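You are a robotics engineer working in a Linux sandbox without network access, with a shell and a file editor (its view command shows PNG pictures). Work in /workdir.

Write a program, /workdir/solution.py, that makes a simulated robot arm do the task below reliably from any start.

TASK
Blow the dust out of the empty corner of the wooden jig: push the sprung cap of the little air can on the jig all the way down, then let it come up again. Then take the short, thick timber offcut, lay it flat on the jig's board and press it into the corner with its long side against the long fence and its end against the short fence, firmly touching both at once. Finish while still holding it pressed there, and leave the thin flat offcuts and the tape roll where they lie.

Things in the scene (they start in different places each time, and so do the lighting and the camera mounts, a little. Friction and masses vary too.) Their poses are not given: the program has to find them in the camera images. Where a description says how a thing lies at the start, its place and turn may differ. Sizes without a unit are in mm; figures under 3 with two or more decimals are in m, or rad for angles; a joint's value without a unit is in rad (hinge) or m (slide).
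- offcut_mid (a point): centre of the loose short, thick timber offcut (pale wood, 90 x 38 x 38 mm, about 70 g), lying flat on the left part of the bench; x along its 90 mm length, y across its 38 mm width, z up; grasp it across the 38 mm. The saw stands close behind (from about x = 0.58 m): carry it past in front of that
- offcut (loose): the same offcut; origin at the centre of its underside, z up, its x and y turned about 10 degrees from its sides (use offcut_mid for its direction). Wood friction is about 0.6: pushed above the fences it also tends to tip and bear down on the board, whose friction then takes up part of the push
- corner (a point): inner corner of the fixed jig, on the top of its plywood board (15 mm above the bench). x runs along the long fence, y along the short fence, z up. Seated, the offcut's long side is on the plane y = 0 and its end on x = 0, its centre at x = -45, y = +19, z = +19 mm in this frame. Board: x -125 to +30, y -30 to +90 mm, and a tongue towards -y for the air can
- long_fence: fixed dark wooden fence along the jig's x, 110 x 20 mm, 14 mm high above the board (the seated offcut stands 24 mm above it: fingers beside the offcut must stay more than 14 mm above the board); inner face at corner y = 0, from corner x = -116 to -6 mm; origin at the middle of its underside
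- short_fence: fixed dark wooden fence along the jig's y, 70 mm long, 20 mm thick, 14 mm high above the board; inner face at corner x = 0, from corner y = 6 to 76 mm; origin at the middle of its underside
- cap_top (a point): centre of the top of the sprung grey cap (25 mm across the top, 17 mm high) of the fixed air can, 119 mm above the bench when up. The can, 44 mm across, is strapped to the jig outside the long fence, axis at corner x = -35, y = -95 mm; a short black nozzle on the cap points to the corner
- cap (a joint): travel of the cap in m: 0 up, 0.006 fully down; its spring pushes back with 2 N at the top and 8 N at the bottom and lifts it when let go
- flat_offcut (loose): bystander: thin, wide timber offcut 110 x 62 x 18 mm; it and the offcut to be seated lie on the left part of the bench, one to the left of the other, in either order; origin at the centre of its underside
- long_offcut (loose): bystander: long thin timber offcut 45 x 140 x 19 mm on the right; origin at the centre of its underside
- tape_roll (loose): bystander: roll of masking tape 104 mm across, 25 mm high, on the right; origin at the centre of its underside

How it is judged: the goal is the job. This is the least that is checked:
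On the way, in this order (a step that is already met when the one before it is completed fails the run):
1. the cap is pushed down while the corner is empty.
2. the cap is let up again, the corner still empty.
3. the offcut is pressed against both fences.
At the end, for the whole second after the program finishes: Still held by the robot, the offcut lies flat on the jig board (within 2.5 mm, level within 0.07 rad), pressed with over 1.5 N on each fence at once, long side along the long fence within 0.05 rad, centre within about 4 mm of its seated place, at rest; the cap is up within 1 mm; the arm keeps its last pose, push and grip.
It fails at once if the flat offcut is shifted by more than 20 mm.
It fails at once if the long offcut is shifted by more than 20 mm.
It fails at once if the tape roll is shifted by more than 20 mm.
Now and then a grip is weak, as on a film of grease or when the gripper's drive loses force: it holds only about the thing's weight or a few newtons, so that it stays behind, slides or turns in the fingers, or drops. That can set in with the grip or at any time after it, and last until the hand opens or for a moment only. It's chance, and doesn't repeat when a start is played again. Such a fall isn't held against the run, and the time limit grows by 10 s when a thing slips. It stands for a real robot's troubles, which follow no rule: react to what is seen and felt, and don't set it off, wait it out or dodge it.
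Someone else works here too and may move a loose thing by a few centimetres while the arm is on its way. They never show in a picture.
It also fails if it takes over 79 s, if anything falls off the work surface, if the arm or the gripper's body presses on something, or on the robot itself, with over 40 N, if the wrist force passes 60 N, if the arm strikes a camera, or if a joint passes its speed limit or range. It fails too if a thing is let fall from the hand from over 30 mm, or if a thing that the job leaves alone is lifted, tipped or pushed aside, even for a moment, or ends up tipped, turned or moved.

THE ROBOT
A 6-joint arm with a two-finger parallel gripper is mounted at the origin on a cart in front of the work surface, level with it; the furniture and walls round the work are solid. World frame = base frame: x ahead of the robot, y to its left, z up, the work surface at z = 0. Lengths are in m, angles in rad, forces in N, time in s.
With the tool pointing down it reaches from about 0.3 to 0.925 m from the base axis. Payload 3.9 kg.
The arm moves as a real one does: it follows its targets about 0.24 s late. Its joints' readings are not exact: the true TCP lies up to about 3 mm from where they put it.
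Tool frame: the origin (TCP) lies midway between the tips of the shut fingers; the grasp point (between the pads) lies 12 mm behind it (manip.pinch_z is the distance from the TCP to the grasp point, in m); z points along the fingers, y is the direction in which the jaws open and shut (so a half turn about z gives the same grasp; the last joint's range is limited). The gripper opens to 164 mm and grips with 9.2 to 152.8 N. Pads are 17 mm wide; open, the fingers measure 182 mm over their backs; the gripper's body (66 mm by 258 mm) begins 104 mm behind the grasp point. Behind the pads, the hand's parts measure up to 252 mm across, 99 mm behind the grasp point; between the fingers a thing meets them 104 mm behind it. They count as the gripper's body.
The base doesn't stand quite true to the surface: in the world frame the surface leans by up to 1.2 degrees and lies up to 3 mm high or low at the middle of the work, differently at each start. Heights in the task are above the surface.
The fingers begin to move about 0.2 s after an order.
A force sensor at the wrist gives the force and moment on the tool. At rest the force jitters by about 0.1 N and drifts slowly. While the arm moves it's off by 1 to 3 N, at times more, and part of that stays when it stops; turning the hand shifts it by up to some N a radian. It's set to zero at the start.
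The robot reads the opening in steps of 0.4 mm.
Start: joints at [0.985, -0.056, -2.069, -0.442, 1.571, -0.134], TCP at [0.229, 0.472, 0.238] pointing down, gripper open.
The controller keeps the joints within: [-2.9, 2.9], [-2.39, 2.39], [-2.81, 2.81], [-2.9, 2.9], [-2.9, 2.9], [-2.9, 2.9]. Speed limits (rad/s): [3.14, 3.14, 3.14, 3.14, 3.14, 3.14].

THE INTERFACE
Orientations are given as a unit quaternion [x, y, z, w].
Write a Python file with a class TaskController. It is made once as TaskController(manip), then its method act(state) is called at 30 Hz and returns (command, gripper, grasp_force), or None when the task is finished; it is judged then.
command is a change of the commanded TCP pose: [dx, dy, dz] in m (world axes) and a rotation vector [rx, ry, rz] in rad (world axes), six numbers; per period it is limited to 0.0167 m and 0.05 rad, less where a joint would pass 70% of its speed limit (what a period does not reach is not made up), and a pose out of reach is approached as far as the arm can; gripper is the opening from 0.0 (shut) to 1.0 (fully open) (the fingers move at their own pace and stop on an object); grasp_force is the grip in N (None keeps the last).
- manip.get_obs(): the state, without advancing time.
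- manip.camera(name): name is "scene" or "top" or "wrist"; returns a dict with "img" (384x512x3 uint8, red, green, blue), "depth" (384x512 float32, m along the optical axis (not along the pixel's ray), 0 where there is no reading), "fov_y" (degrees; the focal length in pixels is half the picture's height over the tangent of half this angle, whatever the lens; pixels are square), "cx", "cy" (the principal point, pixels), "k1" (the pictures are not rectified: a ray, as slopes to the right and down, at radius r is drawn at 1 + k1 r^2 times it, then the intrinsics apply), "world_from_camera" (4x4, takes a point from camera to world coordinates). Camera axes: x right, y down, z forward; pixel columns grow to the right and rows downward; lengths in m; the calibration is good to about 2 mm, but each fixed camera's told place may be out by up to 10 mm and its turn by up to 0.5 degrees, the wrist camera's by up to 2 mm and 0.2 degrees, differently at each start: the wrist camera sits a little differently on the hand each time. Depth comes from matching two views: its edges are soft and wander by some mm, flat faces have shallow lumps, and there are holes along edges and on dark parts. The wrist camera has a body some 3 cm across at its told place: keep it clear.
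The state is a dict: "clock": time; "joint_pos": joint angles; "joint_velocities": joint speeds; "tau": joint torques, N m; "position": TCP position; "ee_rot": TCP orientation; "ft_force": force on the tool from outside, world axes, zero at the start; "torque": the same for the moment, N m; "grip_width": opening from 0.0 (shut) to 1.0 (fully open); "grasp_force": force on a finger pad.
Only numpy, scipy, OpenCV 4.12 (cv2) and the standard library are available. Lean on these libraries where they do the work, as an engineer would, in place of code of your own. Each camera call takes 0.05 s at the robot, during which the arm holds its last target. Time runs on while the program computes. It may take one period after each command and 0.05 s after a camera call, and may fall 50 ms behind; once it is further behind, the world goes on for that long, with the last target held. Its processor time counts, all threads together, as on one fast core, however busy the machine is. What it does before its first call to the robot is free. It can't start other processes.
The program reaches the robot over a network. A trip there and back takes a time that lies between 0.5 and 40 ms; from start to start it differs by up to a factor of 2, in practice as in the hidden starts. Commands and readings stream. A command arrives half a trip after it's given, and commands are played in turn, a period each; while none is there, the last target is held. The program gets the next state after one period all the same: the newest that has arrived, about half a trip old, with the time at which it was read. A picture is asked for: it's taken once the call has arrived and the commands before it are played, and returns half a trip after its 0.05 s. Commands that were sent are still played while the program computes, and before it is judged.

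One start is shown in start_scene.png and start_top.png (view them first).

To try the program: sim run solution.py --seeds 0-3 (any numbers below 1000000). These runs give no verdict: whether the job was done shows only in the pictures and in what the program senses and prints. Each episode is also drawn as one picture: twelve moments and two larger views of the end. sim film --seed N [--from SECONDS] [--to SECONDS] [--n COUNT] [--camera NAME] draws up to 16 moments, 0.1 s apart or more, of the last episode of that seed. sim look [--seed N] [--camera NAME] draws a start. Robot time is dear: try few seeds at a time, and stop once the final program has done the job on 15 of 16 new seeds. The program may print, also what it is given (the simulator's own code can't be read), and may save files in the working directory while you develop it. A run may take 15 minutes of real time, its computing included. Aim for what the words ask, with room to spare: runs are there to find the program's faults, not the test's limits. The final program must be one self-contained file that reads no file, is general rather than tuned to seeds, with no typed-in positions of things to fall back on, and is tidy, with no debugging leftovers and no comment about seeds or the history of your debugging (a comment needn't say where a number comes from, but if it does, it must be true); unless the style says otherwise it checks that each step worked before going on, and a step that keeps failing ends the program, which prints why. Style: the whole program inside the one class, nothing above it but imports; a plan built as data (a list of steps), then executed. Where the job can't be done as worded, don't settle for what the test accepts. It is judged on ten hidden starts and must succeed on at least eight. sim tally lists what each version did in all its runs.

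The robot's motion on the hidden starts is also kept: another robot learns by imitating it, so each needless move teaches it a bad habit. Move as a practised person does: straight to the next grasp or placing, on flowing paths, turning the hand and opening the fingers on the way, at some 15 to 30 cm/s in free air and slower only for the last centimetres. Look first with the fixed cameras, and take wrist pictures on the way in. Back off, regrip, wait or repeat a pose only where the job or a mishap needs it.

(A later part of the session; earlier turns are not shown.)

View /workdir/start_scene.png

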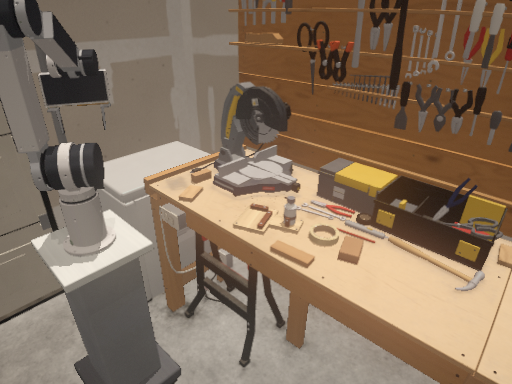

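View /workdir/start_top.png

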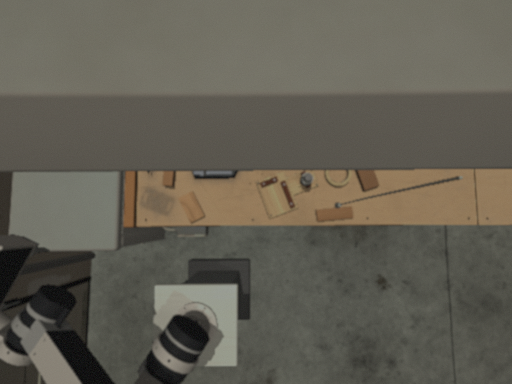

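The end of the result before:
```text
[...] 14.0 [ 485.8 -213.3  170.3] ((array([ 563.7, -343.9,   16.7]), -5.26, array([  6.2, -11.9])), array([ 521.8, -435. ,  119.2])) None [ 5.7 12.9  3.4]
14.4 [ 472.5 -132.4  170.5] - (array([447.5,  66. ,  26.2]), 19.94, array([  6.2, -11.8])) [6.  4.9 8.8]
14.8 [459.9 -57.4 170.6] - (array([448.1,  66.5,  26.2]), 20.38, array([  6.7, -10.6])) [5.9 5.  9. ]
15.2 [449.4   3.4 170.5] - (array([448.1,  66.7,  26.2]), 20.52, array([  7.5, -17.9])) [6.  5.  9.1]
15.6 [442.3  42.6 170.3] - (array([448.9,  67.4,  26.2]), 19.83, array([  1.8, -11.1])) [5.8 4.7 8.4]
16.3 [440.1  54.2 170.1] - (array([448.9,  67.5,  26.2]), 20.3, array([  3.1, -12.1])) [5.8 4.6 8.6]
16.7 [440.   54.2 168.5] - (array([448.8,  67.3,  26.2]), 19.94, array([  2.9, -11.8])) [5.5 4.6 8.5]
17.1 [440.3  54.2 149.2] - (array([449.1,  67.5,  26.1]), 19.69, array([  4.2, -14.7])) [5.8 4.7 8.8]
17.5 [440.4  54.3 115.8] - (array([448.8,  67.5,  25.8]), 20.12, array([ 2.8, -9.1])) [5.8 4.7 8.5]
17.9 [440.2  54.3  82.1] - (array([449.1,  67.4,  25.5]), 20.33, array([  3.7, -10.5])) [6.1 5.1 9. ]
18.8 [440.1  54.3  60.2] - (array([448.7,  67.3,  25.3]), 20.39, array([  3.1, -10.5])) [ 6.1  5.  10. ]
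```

```bash
cd /workdir; mkdir -p logs; cat > dev/wrap.txt <<'E'

import pickle, os
_Base = TaskController
class TaskController(_Base):
    def __init__(s, manip):
        s.log=[]; s.pics=[]; s.stepname=''; s.marks=[]
        class M:
            def camera(_, n):
                c=manip.camera(n); s.pics.append((n,s.state['clock'],c,s.stepname)); return c
        super().__init__(M())
    def _build_plan(s):
        def wrap(name,f):
            def g():
                s.stepname=name; s.marks.append('%s@%.1f'%(name.split()[0]+name.split()[-1][:3],s.state['clock']))
                return (yield from f())
            return g
        return [(n,wrap(n,f),r) for n,f,r in super()._build_plan()]
    def _measure_in_hand(s):
        r=super()._measure_in_hand()
        s.marks.append('[%s %s p%.3f]'%(int(r),(s.in_hand[:3,3]*1000).round(1),s.in_hand[2,0]))
        return r
    def act(s, st):
        try: r=super().act(st)
        except Exception:
            import traceback; traceback.print_exc(); r=None
        s.log.append((st,s.target.copy(),s.stepname,s.tare.copy(),None if s.corner is None else s.corner.copy(),s.opening))
        if r is None:
            print(' '.join(s.marks))
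            if s.in_hand is not None:
                p=s._offcut_from_seat(); print('seat',(p[:3,3]*1000).round(1),'yaw %.3f'%p[1,0],'tilt',p[:2,2].round(3),'F',(s.corner[:3,:3].T@s._force()).round(1))
            n=len(os.listdir('/workdir/logs')); print('log',n)
            pickle.dump((s.log,s.pics),open('/workdir/logs/%03d.pkl'%n,'wb'))
        return r
E
cat > dev/run.sh <<'E'
cd /workdir; cat solution.py dev/wrap.txt > dev/logged.py; sim run dev/logged.py --seeds $1
E
cat > dev/show.py <<'E'
import pickle,sys,numpy as np
np.set_printoptions(precision=2,suppress=True,linewidth=220)
log,pics=pickle.load(open('/workdir/logs/%03d.pkl'%int(sys.argv[1]),'rb'))
t0,t1,k=float(sys.argv[2]),float(sys.argv[3]),int(sys.argv[4])
C=log[-1][4];R=C[:3,:3].T
for st,T,n,tare,_,op in log[::k]:
    if t0<=st['clock']<=t1: print('%.2f'%st['clock'],n[:5]+n[-9:],R@(st['position']-C[:3,3])*1000,'d',R@(st['position']-T[:3,3])*1000,'F',R@(st['ft_force']-tare),'w%.1f g%.0f'%(st['grip_width']*164,st['grasp_force']))
E
bash dev/run.sh 0
```

```text
seed 0: ran (20.25 s)
  peaks (forces smoothed over 0.04 s; joint_speed as a share of its limit): {'wrist_N': 23.51, 'joint_speed': 0.26}
  printed:
    18.9 s: the offcut is seated and held.
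    surveysur@0.0 reachcap@0.2 pushcap@4.4 letup@6.6 reachoff@7.0 gripoff@9.7 carryjig@10.4 [1 [-0.2  1.7  2.1] p0.001] [1 [-0.   1.7  2.1] p-0.001] [1 [0.  1.7 2.1] p0.001] layboa@12.7 [1 [-0.2  1.5  2.1] p0.000] slidefen@13.6 slidefen@14.5 presscor@15.6 [1 [-0.2  1.6  2.1] p-0.001]
    seat [ 0.6  0.9 -0.7] yaw -0.007 tilt [ 0.004 -0.001] F [-9.8 10.1  3. ]
    log 0
seed 0 drawn, picture: /workdir/pics/film_10_0.png
1 run
```

```bash
cd /workdir; python3 dev/show.py 0 3.8 7.2 2;python3 dev/show.py 0 9.2 10.9 2; python3 dev/show.py 0 12.2 19 2
```

View /workdir/pics/film_10_0.png

```text
3.86 reachh the cap [-63.36 -35.81 167.05] d [-24.07  50.88  12.45] F [ 0.73  0.1  -0.19] w0.4 g0
3.92 reachh the cap [-57.06 -48.9  165.32] d [-20.61  42.79  21.23] F [-0.14  0.1  -0.35] w0.4 g0
3.99 reachh the cap [-51.05 -61.58 162.81] d [-15.32  31.48  29.69] F [ 0.61 -0.08  2.09] w0.4 g0
4.12 reachh the cap [-42.92 -79.15 152.27] d [-7.24 14.63 28.39] F [ 1.93 -2.62 -0.4 ] w0.4 g0
4.18 reachh the cap [-40.35 -84.48 146.09] d [-4.76  9.45 29.2 ] F [ 1.19 -2.19  0.28] w0.4 g0
4.25 reachh the cap [-38.43 -88.26 139.39] d [-2.89  5.76 27.83] F [ 0.58 -1.14  0.36] w0.4 g0
4.32 reachh the cap [-36.67 -91.   132.76] d [-1.16  3.06 24.83] F [ 0.85 -0.67  0.19] w0.4 g0
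4.38 reachh the cap [-35.85 -92.47 125.9 ] d [-0.34  1.61 19.44] F [-0.55 -0.06 -0.52] w0.4 g0
4.45 push h the cap [-35.61 -93.06 119.49] d [-0.02  0.9   1.96] F [ 0.61  0.74 -1.2 ] w0.4 g0
4.52 push h the cap [-35.65 -93.22 114.69] d [-0.07  0.76 -1.78] F [ 0.28  0.23 -2.88] w0.4 g0
4.58 push h the cap [-35.83 -93.29 113.88] d [-0.26  0.7  -1.52] F [0.22 0.43 1.31] w0.4 g0
4.65 push h the cap [-35.85 -93.24 113.94] d [-0.28  0.76 -0.39] F [ 0.04  0.61 -0.13] w0.4 g0
4.72 push h the cap [-35.79 -93.38 114.4 ] d [-0.24  0.63  1.13] F [-0.04  0.52  0.48] w0.4 g0
4.78 push h the cap [-35.75 -93.48 114.51] d [-0.2   0.54  2.31] F [0.01 0.41 0.09] w0.4 g0
4.85 push h the cap [-35.76 -93.51 114.52] d [-0.22  0.53  3.38] F [-0.08  0.4  -0.26] w0.4 g0
4.92 push h the cap [-35.38 -93.86 114.68] d [0.15 0.18 4.5 ] F [0.23 0.72 0.47] w0.4 g0
4.98 push h the cap [-34.97 -94.27 114.41] d [ 0.56 -0.23  4.51] F [0.35 0.38 0.46] w0.4 g0
5.05 push h the cap [-34.88 -94.36 113.49] d [ 0.64 -0.3   4.51] F [0.13 0.24 0.23] w0.4 g0
5.12 push h the cap [-35.09 -94.25 112.28] d [ 0.42 -0.18  4.37] F [-0.44  0.43 -0.06] w0.4 g0
5.18 push h the cap [-35.17 -94.14 111.29] d [ 0.33 -0.06  4.44] F [-0.2 -0.2  0.1] w0.4 g0
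5.25 push h the cap [-35.26 -94.08 110.28] d [0.23 0.01 4.5 ] F [-0.02 -0.35  0.39] w0.4 g0
5.32 push h the cap [-35.32 -94.07 109.19] d [0.17 0.03 4.48] F [ 0.32  0.47 -0.46] w0.4 g0
5.38 push h the cap [-35.39 -94.05 108.12] d [0.09 0.07 4.47] F [0.04 0.87 0.33] w0.4 g0
5.45 push h the cap [-35.43 -94.02 107.01] d [0.05 0.11 4.43] F [-0.07  0.28  0.43] w0.4 g0
5.52 push h the cap [-35.4  -94.   105.93] d [0.06 0.14 4.41] F [-0.16 -0.01  0.48] w0.4 g0
5.58 push h the cap [-35.42 -94.01 104.88] d [0.04 0.14 4.43] F [-0.14  0.43  0.33] w0.4 g0
5.65 push h the cap [-35.4  -93.98 103.81] d [0.05 0.19 4.42] F [-0.36  0.53  0.41] w0.4 g0
5.72 push h the cap [-35.43 -94.03 102.71] d [0.01 0.15 4.39] F [0.46 0.04 0.22] w0.4 g0
5.78 push h the cap [-35.4  -94.07 101.76] d [0.04 0.11 3.83] F [-1.28  1.61  2.94] w0.4 g1
5.85 push h the cap [-35.33 -94.04 100.78] d [0.1  0.15 3.46] F [-1.71  2.66  3.46] w0.4 g2
5.92 push h the cap [-35.33 -94.07  99.93] d [0.1  0.11 2.59] F [-1.94  2.93  4.72] w0.4 g2
5.98 push h the cap [-35.34 -94.04  99.1 ] d [0.09 0.15 2.05] F [-2.51  3.78  5.5 ] w0.4 g3
6.05 push h the cap [-35.32 -94.05  98.58] d [0.11 0.14 1.77] F [-3.03  4.18  5.89] w0.4 g3
6.12 push h the cap [-35.31 -94.09  98.18] d [0.12 0.11 1.73] F [-3.28  4.72  5.95] w0.4 g3
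6.18 push h the cap [-35.34 -94.07  97.77] d [0.09 0.13 1.4 ] F [-3.48  4.9   6.7 ] w0.4 g3
6.25 push h the cap [-35.34 -94.07  97.48] d [0.08 0.13 1.4 ] F [-3.62  4.88  6.74] w0.4 g3
6.32 push h the cap [-35.33 -94.09  97.23] d [0.1  0.12 1.43] F [-3.75  5.11  7.1 ] w0.4 g4
6.38 push h the cap [-35.32 -94.1   97.04] d [0.1  0.11 1.48] F [-3.72  5.42  7.32] w0.4 g4
6.45 push h the cap [-35.3  -94.08  96.79] d [0.12 0.13 1.53] F [-3.98  5.67  7.63] w0.4 g4
6.52 push h the cap [-35.3  -94.05  96.49] d [0.11 0.17 1.59] F [-4.3   5.55  7.86] w0.4 g4
6.58 let the cap up [-35.28 -94.07  96.38] d [0.15 0.13 0.84] F [-7.19  8.31 13.07] w0.4 g6
6.65 let the cap up [-35.22 -94.14  96.37] d [ 0.24 -0.02 -2.5 ] F [-9.58 10.29 16.49] w0.4 g8
6.72 let the cap up [-35.23 -94.16  96.36] d [ 0.31 -0.26 -8.51] F [-10.33  10.78  17.36] w0.4 g9
6.78 let the cap up [-35.31 -94.1   96.45] d [  0.43  -0.9  -17.06] F [-4.95  6.15 11.37] w0.4 g6
6.85 let the cap up [-35.39 -94.07  97.94] d [  1.14  -4.08 -26.33] F [2.15 0.45 5.7 ] w0.4 g3
6.92 let the cap up [-35.51 -93.91 101.74] d [  3.61 -15.03 -29.89] F [ 1.53 -1.56  2.83] w0.4 g1
6.98 let the cap up [-36.84 -92.65 106.91] d [  6.01 -29.93 -26.04] F [-0.01 -0.42 -1.4 ] w0.4 g0
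7.05 reachhe offcut [-37.73 -89.72 114.58] d [  8.65 -42.4  -17.88] F [ 0.27 -2.11 -0.24] w0.4 g0
9.23 reachhe offcut [-144.92  392.97   78.96] d [ 1.08 -9.51 47.62] F [-0.3   1.79  0.26] w68.0 g0
9.37 reachhe offcut [-146.18  398.44   56.1 ] d [-0.24 -3.94 33.46] F [-0.1   0.84 -1.52] w68.0 g0
9.43 reachhe offcut [-146.43  399.8    47.43] d [-0.55 -2.5  31.85] F [-0.29  1.28  0.74] w68.0 g0
9.50 reachhe offcut [-146.07  400.85   39.46] d [-0.23 -1.39 29.28] F [-0.34  0.8   0.32] w68.0 g0
9.57 reachhe offcut [-145.8   401.5    31.69] d [ 0.02 -0.7  25.2 ] F [0.55 0.27 0.14] w68.0 g0
9.63 reachhe offcut [-145.7   401.81   24.47] d [ 0.1  -0.37 19.77] F [1.14 0.11 0.04] w68.0 g0
9.70 grip he offcut [-145.74  402.01   18.21] d [ 0.06 -0.17 13.52] F [ 0.4   0.64 -0.72] w68.0 g0
9.77 grip he offcut [-145.76  402.07   13.36] d [ 0.05 -0.11  8.67] F [-0.29  0.75 -0.43] w68.0 g0
9.83 grip he offcut [-145.8   402.13   10.01] d [ 0.   -0.05  5.31] F [ 0.28  0.71 -0.16] w68.0 g0
9.90 grip he offcut [-145.8   402.18    7.92] d [0.01 0.   3.22] F [-0.42  0.57 -0.17] w68.0 g0
9.97 grip he offcut [-145.69  402.19    6.74] d [0.11 0.01 2.04] F [-0.56  0.15 -0.24] w68.0 g0
10.03 grip he offcut [-145.65  402.18    6.02] d [0.15 0.01 1.32] F [-0.08  0.71 -0.34] w66.8 g0
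10.10 grip he offcut [-145.66  402.2     5.59] d [0.14 0.02 0.89] F [0.15 0.48 0.35] w60.1 g0
10.17 grip he offcut [-145.64  402.26    5.33] d [0.16 0.08 0.63] F [-0.02  0.8   0.29] w50.5 g0
10.23 grip he offcut [-145.65  402.26    5.16] d [0.16 0.08 0.46] F [-0.44  0.65  0.92] w41.0 g1
10.30 grip he offcut [-145.59  402.28    5.11] d [0.21 0.11 0.42] F [-0.08  0.23  2.03] w37.4 g70
10.37 carryo the jig [-145.54  402.31    5.1 ] d [ 0.26  0.12 -0.26] F [-0.59  0.2   3.14] w37.4 g70
10.50 carryo the jig [-145.48  402.3     5.1 ] d [ 0.35  0.08 -3.6 ] F [-0.96  0.36  5.11] w37.4 g70
10.57 carryo the jig [-145.5  402.3    5.1] d [ 0.38  0.02 -9.6 ] F [-0.11  0.27  3.29] w37.4 g70
10.63 carryo the jig [-146.23  402.28    5.3 ] d [ -0.3   -0.04 -18.06] F [ 0.92 -0.14 -0.9 ] w37.4 g70
10.70 carryo the jig [-147.3   402.21    6.96] d [ -1.35   0.13 -27.74] F [ 0.42  0.22 -1.03] w37.4 g70
10.77 carryo the jig [-147.36  402.26   11.17] d [ -1.75   2.74 -37.21] F [-0.6  -0.08 -1.17] w37.4 g70
10.83 carryo the jig [-147.19  402.35   17.65] d [ -3.62  15.41 -40.38] F [-0.19 -0.05 -2.07] w37.4 g70
10.90 carryo the jig [-146.94  402.08   26.35] d [ -6.42  33.44 -33.42] F [ 0.81  1.24 -1.77] w37.4 g70
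12.22 carryo the jig [-70.02  99.58  63.4 ] d [-16.95  54.92   6.04] F [ 0.45 -0.2   0.62] w37.4 g70
12.29 carryo the jig [-65.12  85.42  63.31] d [-13.41  47.47  13.69] F [ 0.58  0.38 -0.55] w37.4 g70
12.36 carryo the jig [-60.58  72.16  62.18] d [-9.25 38.38 20.25] F [ 1.51  0.54 -0.28] w37.4 g70
12.48 carryo the jig [-55.37  52.82  54.95] d [-4.21 21.94 19.55] F [ 0.23 -0.22 -0.36] w37.4 g70
12.55 carryo the jig [-53.78  46.01  50.66] d [-2.69 17.23 20.33] F [0.3  0.36 0.71] w37.4 g70
12.62 carryo the jig [-52.58  40.67  45.98] d [-1.54 13.31 19.16] F [-0.04 -0.11  0.63] w37.4 g70
12.68 carryo the jig [-51.94  36.52  40.84] d [-0.91  9.85 15.71] F [ 0.08 -1.06 -0.62] w37.4 g70
12.75 lay ithe board [-51.65  33.35  35.87] d [-0.62  6.67 11.34] F [-0.52 -0.58 -0.01] w37.4 g70
12.82 lay ithe board [-51.48  30.99  31.79] d [-0.45  4.31  7.86] F [ 0.06 -0.65 -1.19] w37.4 g70
12.88 lay ithe board [-51.33  29.35  28.93] d [-0.3   2.68  5.6 ] F [-0.13 -0.06 -0.65] w37.4 g70
12.95 lay ithe board [-51.24  28.37  26.96] d [-0.21  1.69  4.23] F [ 0.3  -0.23  0.43] w37.4 g70
13.02 lay ithe board [-51.04  27.7   25.7 ] d [-0.01  1.02  3.57] F [ 0.8  -0.08  0.09] w37.4 g70
13.08 lay ithe board [-50.85  27.29  24.79] d [0.18 0.62 3.26] F [0.86 0.65 0.74] w37.4 g70
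13.15 lay ithe board [-50.71  26.98  24.05] d [0.32 0.3  3.12] F [0.67 0.37 0.36] w37.4 g70
13.22 lay ithe board [-50.53  26.73  23.47] d [0.5  0.06 3.13] F [0.24 0.34 0.57] w37.4 g70
13.28 lay ithe board [-50.39  26.53  22.9 ] d [ 0.64 -0.14  3.16] F [0.11 0.03 0.11] w37.4 g70
13.35 lay ithe board [-50.23  26.44  22.36] d [ 0.8  -0.23  3.23] F [0.31 0.19 0.82] w37.4 g70
13.42 lay ithe board [-50.29  26.42  21.71] d [ 0.74 -0.25  3.17] F [-0.03  0.8   0.63] w37.4 g70
13.48 lay ithe board [-50.47  26.51  20.9 ] d [ 0.56 -0.16  2.97] F [-0.45  0.82  0.4 ] w37.4 g70
13.55 slideong fence [-50.54  26.56  20.28] d [ 0.48  0.18 -0.5 ] F [-2.17  1.96  6.92] w37.4 g70
13.68 slideong fence [-49.67  25.96  20.28] d [ 1.35  0.19 -0.5 ] F [-3.32  2.16 15.5 ] w37.4 g70
13.75 slideong fence [-49.58  25.93  20.27] d [ 1.45  0.75 -0.51] F [-2.55  2.87 13.63] w37.4 g70
13.82 slideong fence [-49.78  25.89  20.32] d [ 1.25  1.31 -0.45] F [2.54 0.16 8.01] w37.4 g70
13.88 slideong fence [-50.22  25.86  20.29] d [ 0.8   1.89 -0.48] F [1.92 0.88 7.54] w37.4 g70
13.95 slideong fence [-50.53  25.71  20.28] d [ 0.5   2.34 -0.5 ] F [0.93 1.66 7.19] w37.4 g70
14.02 slideong fence [-50.73  25.34  20.3 ] d [ 0.3   2.57 -0.48] F [0.89 2.34 7.05] w37.4 g70
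14.08 slideong fence [-50.96  24.95  20.23] d [ 0.07  2.77 -0.54] F [0.67 2.06 5.53] w37.4 g70
14.15 slideong fence [-51.15  24.44  20.27] d [-0.13  2.87 -0.5 ] F [0.46 1.99 3.52] w37.4 g70
14.22 slideong fence [-51.33  23.88  20.29] d [-0.3   2.9  -0.49] F [0.33 0.67 1.09] w37.4 g70
14.28 slideong fence [-51.49  23.2   20.41] d [-0.46  2.83 -0.37] F [0.05 0.57 0.26] w37.4 g70
14.35 slideong fence [-51.39  22.47  20.69] d [-0.36  2.69 -0.09] F [0.42 0.51 0.44] w37.4 g70
14.42 slideong fence [-51.2   21.77  20.89] d [-0.18  2.59  0.12] F [0.09 0.68 0.87] w37.4 g70
14.48 slideong fence [-51.13  21.63  20.75] d [-0.1   3.06 -0.02] F [0.13 4.92 1.41] w37.4 g70
14.55 slideort fence [-51.03  21.6   20.56] d [-0.61  0.16 -0.22] F [-0.32  7.17  1.62] w37.4 g70
14.62 slideort fence [-50.98  21.55  20.39] d [-1.15  0.11 -0.38] F [-1.12  7.9   2.74] w37.4 g70
14.68 slideort fence [-51.    21.59  20.38] d [-1.77  0.16 -0.39] F [-1.27  8.11  2.69] w37.4 g70
14.75 slideort fence [-50.91  21.62  20.4 ] d [-2.29  0.18 -0.38] F [-1.35  5.55  0.81] w37.4 g70
14.82 slideort fence [-50.67  21.63  20.36] d [-2.65  0.2  -0.41] F [-1.01  4.98  0.32] w37.4 g70
14.88 slideort fence [-50.24  21.62  20.41] d [-2.81  0.18 -0.37] F [-0.93  4.58 -0.15] w37.4 g70
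14.95 slideort fence [-49.65  21.62  20.44] d [-2.82  0.18 -0.34] F [-0.99  5.09 -0.06] w37.4 g70
15.02 slideort fence [-48.96  21.62  20.58] d [-2.73  0.18 -0.19] F [-1.18  5.06 -0.18] w37.4 g70
15.08 slideort fence [-48.24  21.64  20.69] d [-2.62  0.2  -0.09] F [-1.29  5.56  0.31] w37.4 g70
15.15 slideort fence [-47.58  21.63  20.73] d [-2.55  0.19 -0.05] F [-1.65  5.31  0.19] w37.4 g70
15.22 slideort fence [-46.92  21.64  20.78] d [-2.49  0.21 -0.  ] F [-0.95  5.14  0.27] w37.4 g70
15.28 slideort fence [-46.3   21.67  20.76] d [-2.48  0.23 -0.02] F [-0.85  5.27  0.21] w37.4 g70
15.35 slideort fence [-45.63  21.66  20.84] d [-2.41  0.22  0.06] F [-0.78  4.9  -0.04] w37.4 g70
15.42 slideort fence [-45.    21.62  20.89] d [-2.37  0.18  0.11] F [-1.3   4.94  0.29] w37.4 g70
15.48 slideort fence [-44.41  21.62  20.86] d [-2.38  0.18  0.08] F [-1.42  5.22  0.36] w37.4 g70
15.55 slideort fence [-44.09  21.6   20.74] d [-2.66  0.16 -0.04] F [-4.73  5.91  1.93] w37.4 g70
15.62 presshe corner [-44.04  21.56  20.46] d [-0.24  0.18 -0.39] F [-11.21   9.14   9.17] w37.4 g70
15.68 presshe corner [-44.08  21.54  20.32] d [-0.32  0.2  -0.64] F [-15.62  11.38  13.89] w37.4 g70
15.75 presshe corner [-44.11  21.55  20.33] d [-0.38  0.25 -0.75] F [-15.51  11.17  13.91] w37.4 g70
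15.82 presshe corner [-44.07  21.58  20.32] d [-0.37  0.32 -0.88] F [-15.64  11.2   14.13] w37.4 g70
15.88 presshe corner [-44.1   21.57  20.33] d [-0.43  0.36 -0.99] F [-15.48  11.2   13.94] w37.4 g70
15.95 presshe corner [-44.1   21.55  20.33] d [-0.46  0.37 -1.08] F [-14.24  10.63  10.67] w37.4 g70
16.02 presshe corner [-44.09  21.55  20.36] d [-0.47  0.41 -1.12] F [-12.79   9.66   8.37] w37.4 g70
16.08 presshe corner [-44.1   21.57  20.36] d [-0.51  0.47 -1.18] F [-10.54   8.23   5.95] w37.4 g70
16.15 presshe corner [-44.14  21.55  20.36] d [-0.57  0.51 -1.23] F [-8.82  7.34  4.19] w37.4 g70
16.22 presshe corner [-44.1   21.57  20.42] d [-0.56  0.57 -1.22] F [-7.35  6.56  2.95] w37.4 g70
16.28 presshe corner [-44.13  21.57  20.39] d [-0.64  0.62 -1.28] F [-6.32  5.99  1.86] w37.4 g70
16.35 presshe corner [-44.14  21.58  20.39] d [-0.68  0.69 -1.32] F [-5.24  5.49  1.43] w37.4 g70
16.42 presshe corner [-44.11  21.59  20.43] d [-0.71  0.76 -1.33] F [-4.52  4.89  1.1 ] w37.4 g70
16.48 presshe corner [-44.15  21.56  20.42] d [-0.8   0.79 -1.39] F [-3.69  4.66  0.71] w37.4 g70
16.55 presshe corner [-44.12  21.61  20.42] d [-0.83  0.9  -1.44] F [-4.01  5.04  0.96] w37.4 g70
16.62 presshe corner [-44.14  21.59  20.41] d [-0.9   0.94 -1.5 ] F [-4.49  5.13  1.35] w37.4 g70
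16.68 presshe corner [-44.13  21.59  20.4 ] d [-0.94  1.   -1.55] F [-5.17  5.52  1.55] w37.4 g70
16.75 presshe corner [-44.13  21.61  20.4 ] d [-0.99  1.07 -1.59] F [-5.77  5.89  2.06] w37.4 g70
16.82 presshe corner [-44.13  21.55  20.41] d [-1.04  1.06 -1.63] F [-6.09  6.07  2.4 ] w37.4 g70
16.88 presshe corner [-44.16  21.59  20.37] d [-1.1   1.16 -1.72] F [-6.31  6.09  2.38] w37.4 g70
16.95 presshe corner [-44.15  21.57  20.41] d [-1.13  1.19 -1.72] F [-6.37  5.93  1.9 ] w37.4 g70
17.02 presshe corner [-44.12  21.6   20.41] d [-1.14  1.27 -1.76] F [-6.7   6.19  1.99] w37.4 g70
17.08 presshe corner [-44.14  21.6   20.39] d [-1.2   1.32 -1.82] F [-6.66  6.88  2.33] w37.4 g70
17.15 presshe corner [-44.15  21.56  20.39] d [-1.24  1.32 -1.85] F [-7.13  7.02  2.31] w37.4 g70
17.22 presshe corner [-44.11  21.57  20.42] d [-1.23  1.37 -1.86] F [-7.13  7.41  2.3 ] w37.4 g70
17.28 presshe corner [-44.13  21.6   20.42] d [-1.29  1.43 -1.89] F [-7.52  7.88  2.78] w37.4 g70
17.35 presshe corner [-44.16  21.51  20.41] d [-1.35  1.38 -1.94] F [-7.69  7.91  2.76] w37.4 g70
17.42 presshe corner [-44.14  21.52  20.41] d [-1.36  1.42 -1.97] F [-8.15  8.13  3.04] w37.4 g70
17.48 presshe corner [-44.11  21.56  20.41] d [-1.36  1.49 -2.01] F [-8.41  8.34  3.18] w37.4 g70
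17.55 presshe corner [-44.13  21.54  20.4 ] d [-1.4   1.51 -2.05] F [-8.63  8.62  3.54] w37.4 g70
17.62 presshe corner [-44.13  21.54  20.44] d [-1.43  1.53 -2.03] F [-8.19  8.35  2.4 ] w37.4 g70
17.68 presshe corner [-44.13  21.57  20.42] d [-1.45  1.59 -2.07] F [-8.51  8.53  2.43] w37.4 g70
17.75 presshe corner [-44.14  21.54  20.42] d [-1.48  1.58 -2.09] F [-8.48  8.65  2.36] w37.4 g70
17.82 presshe corner [-44.13  21.54  20.41] d [-1.49  1.61 -2.12] F [-8.77  8.73  2.57] w37.4 g70
17.88 presshe corner [-44.11  21.55  20.43] d [-1.49  1.64 -2.12] F [-8.95  8.92  2.56] w37.4 g70
17.95 presshe corner [-44.13  21.55  20.39] d [-1.53  1.66 -2.17] F [-9.    8.98  2.55] w37.4 g70
18.02 presshe corner [-44.1   21.56  20.42] d [-1.51  1.69 -2.16] F [-9.47  9.16  2.87] w37.4 g70
18.08 presshe corner [-44.09  21.56  20.42] d [-1.52  1.71 -2.19] F [-9.37  9.23  3.02] w37.4 g70
18.15 presshe corner [-44.09  21.53  20.44] d [-1.53  1.7  -2.19] F [-9.56  9.33  3.35] w37.4 g70
18.22 presshe corner [-44.11  21.56  20.4 ] d [-1.57  1.75 -2.24] F [-9.85  9.41  3.53] w37.4 g70
18.28 presshe corner [-44.13  21.53  20.4 ] d [-1.61  1.74 -2.27] F [-9.94  9.59  3.55] w37.4 g70
18.35 presshe corner [-44.1   21.53  20.43] d [-1.59  1.76 -2.26] F [-10.23   9.58   3.74] w37.4 g70
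18.42 presshe corner [-44.12  21.52  20.44] d [-1.62  1.76 -2.26] F [-9.48  9.69  2.73] w37.4 g70
18.48 presshe corner [-44.15  21.56  20.38] d [-1.67  1.81 -2.34] F [-9.5   9.65  2.66] w37.4 g70
18.55 presshe corner [-44.07  21.51  20.48] d [-1.59  1.78 -2.25] F [-9.41  9.82  2.77] w37.4 g70
18.62 presshe corner [-44.13  21.47  20.43] d [-1.67  1.76 -2.32] F [-9.64  9.76  2.86] w37.4 g70
18.68 presshe corner [-44.08  21.54  20.45] d [-1.64  1.83 -2.3 ] F [-9.71  9.95  2.82] w37.4 g70
18.75 presshe corner [-44.1   21.53  20.44] d [-1.66  1.83 -2.32] F [-9.73  9.94  2.73] w37.4 g70
18.82 presshe corner [-44.1   21.54  20.43] d [-1.68  1.85 -2.35] F [-9.87 10.11  2.78] w37.4 g70
18.88 presshe corner [-44.14  21.56  20.41] d [-1.72  1.88 -2.37] F [-9.82 10.09  2.96] w37.4 g70
```

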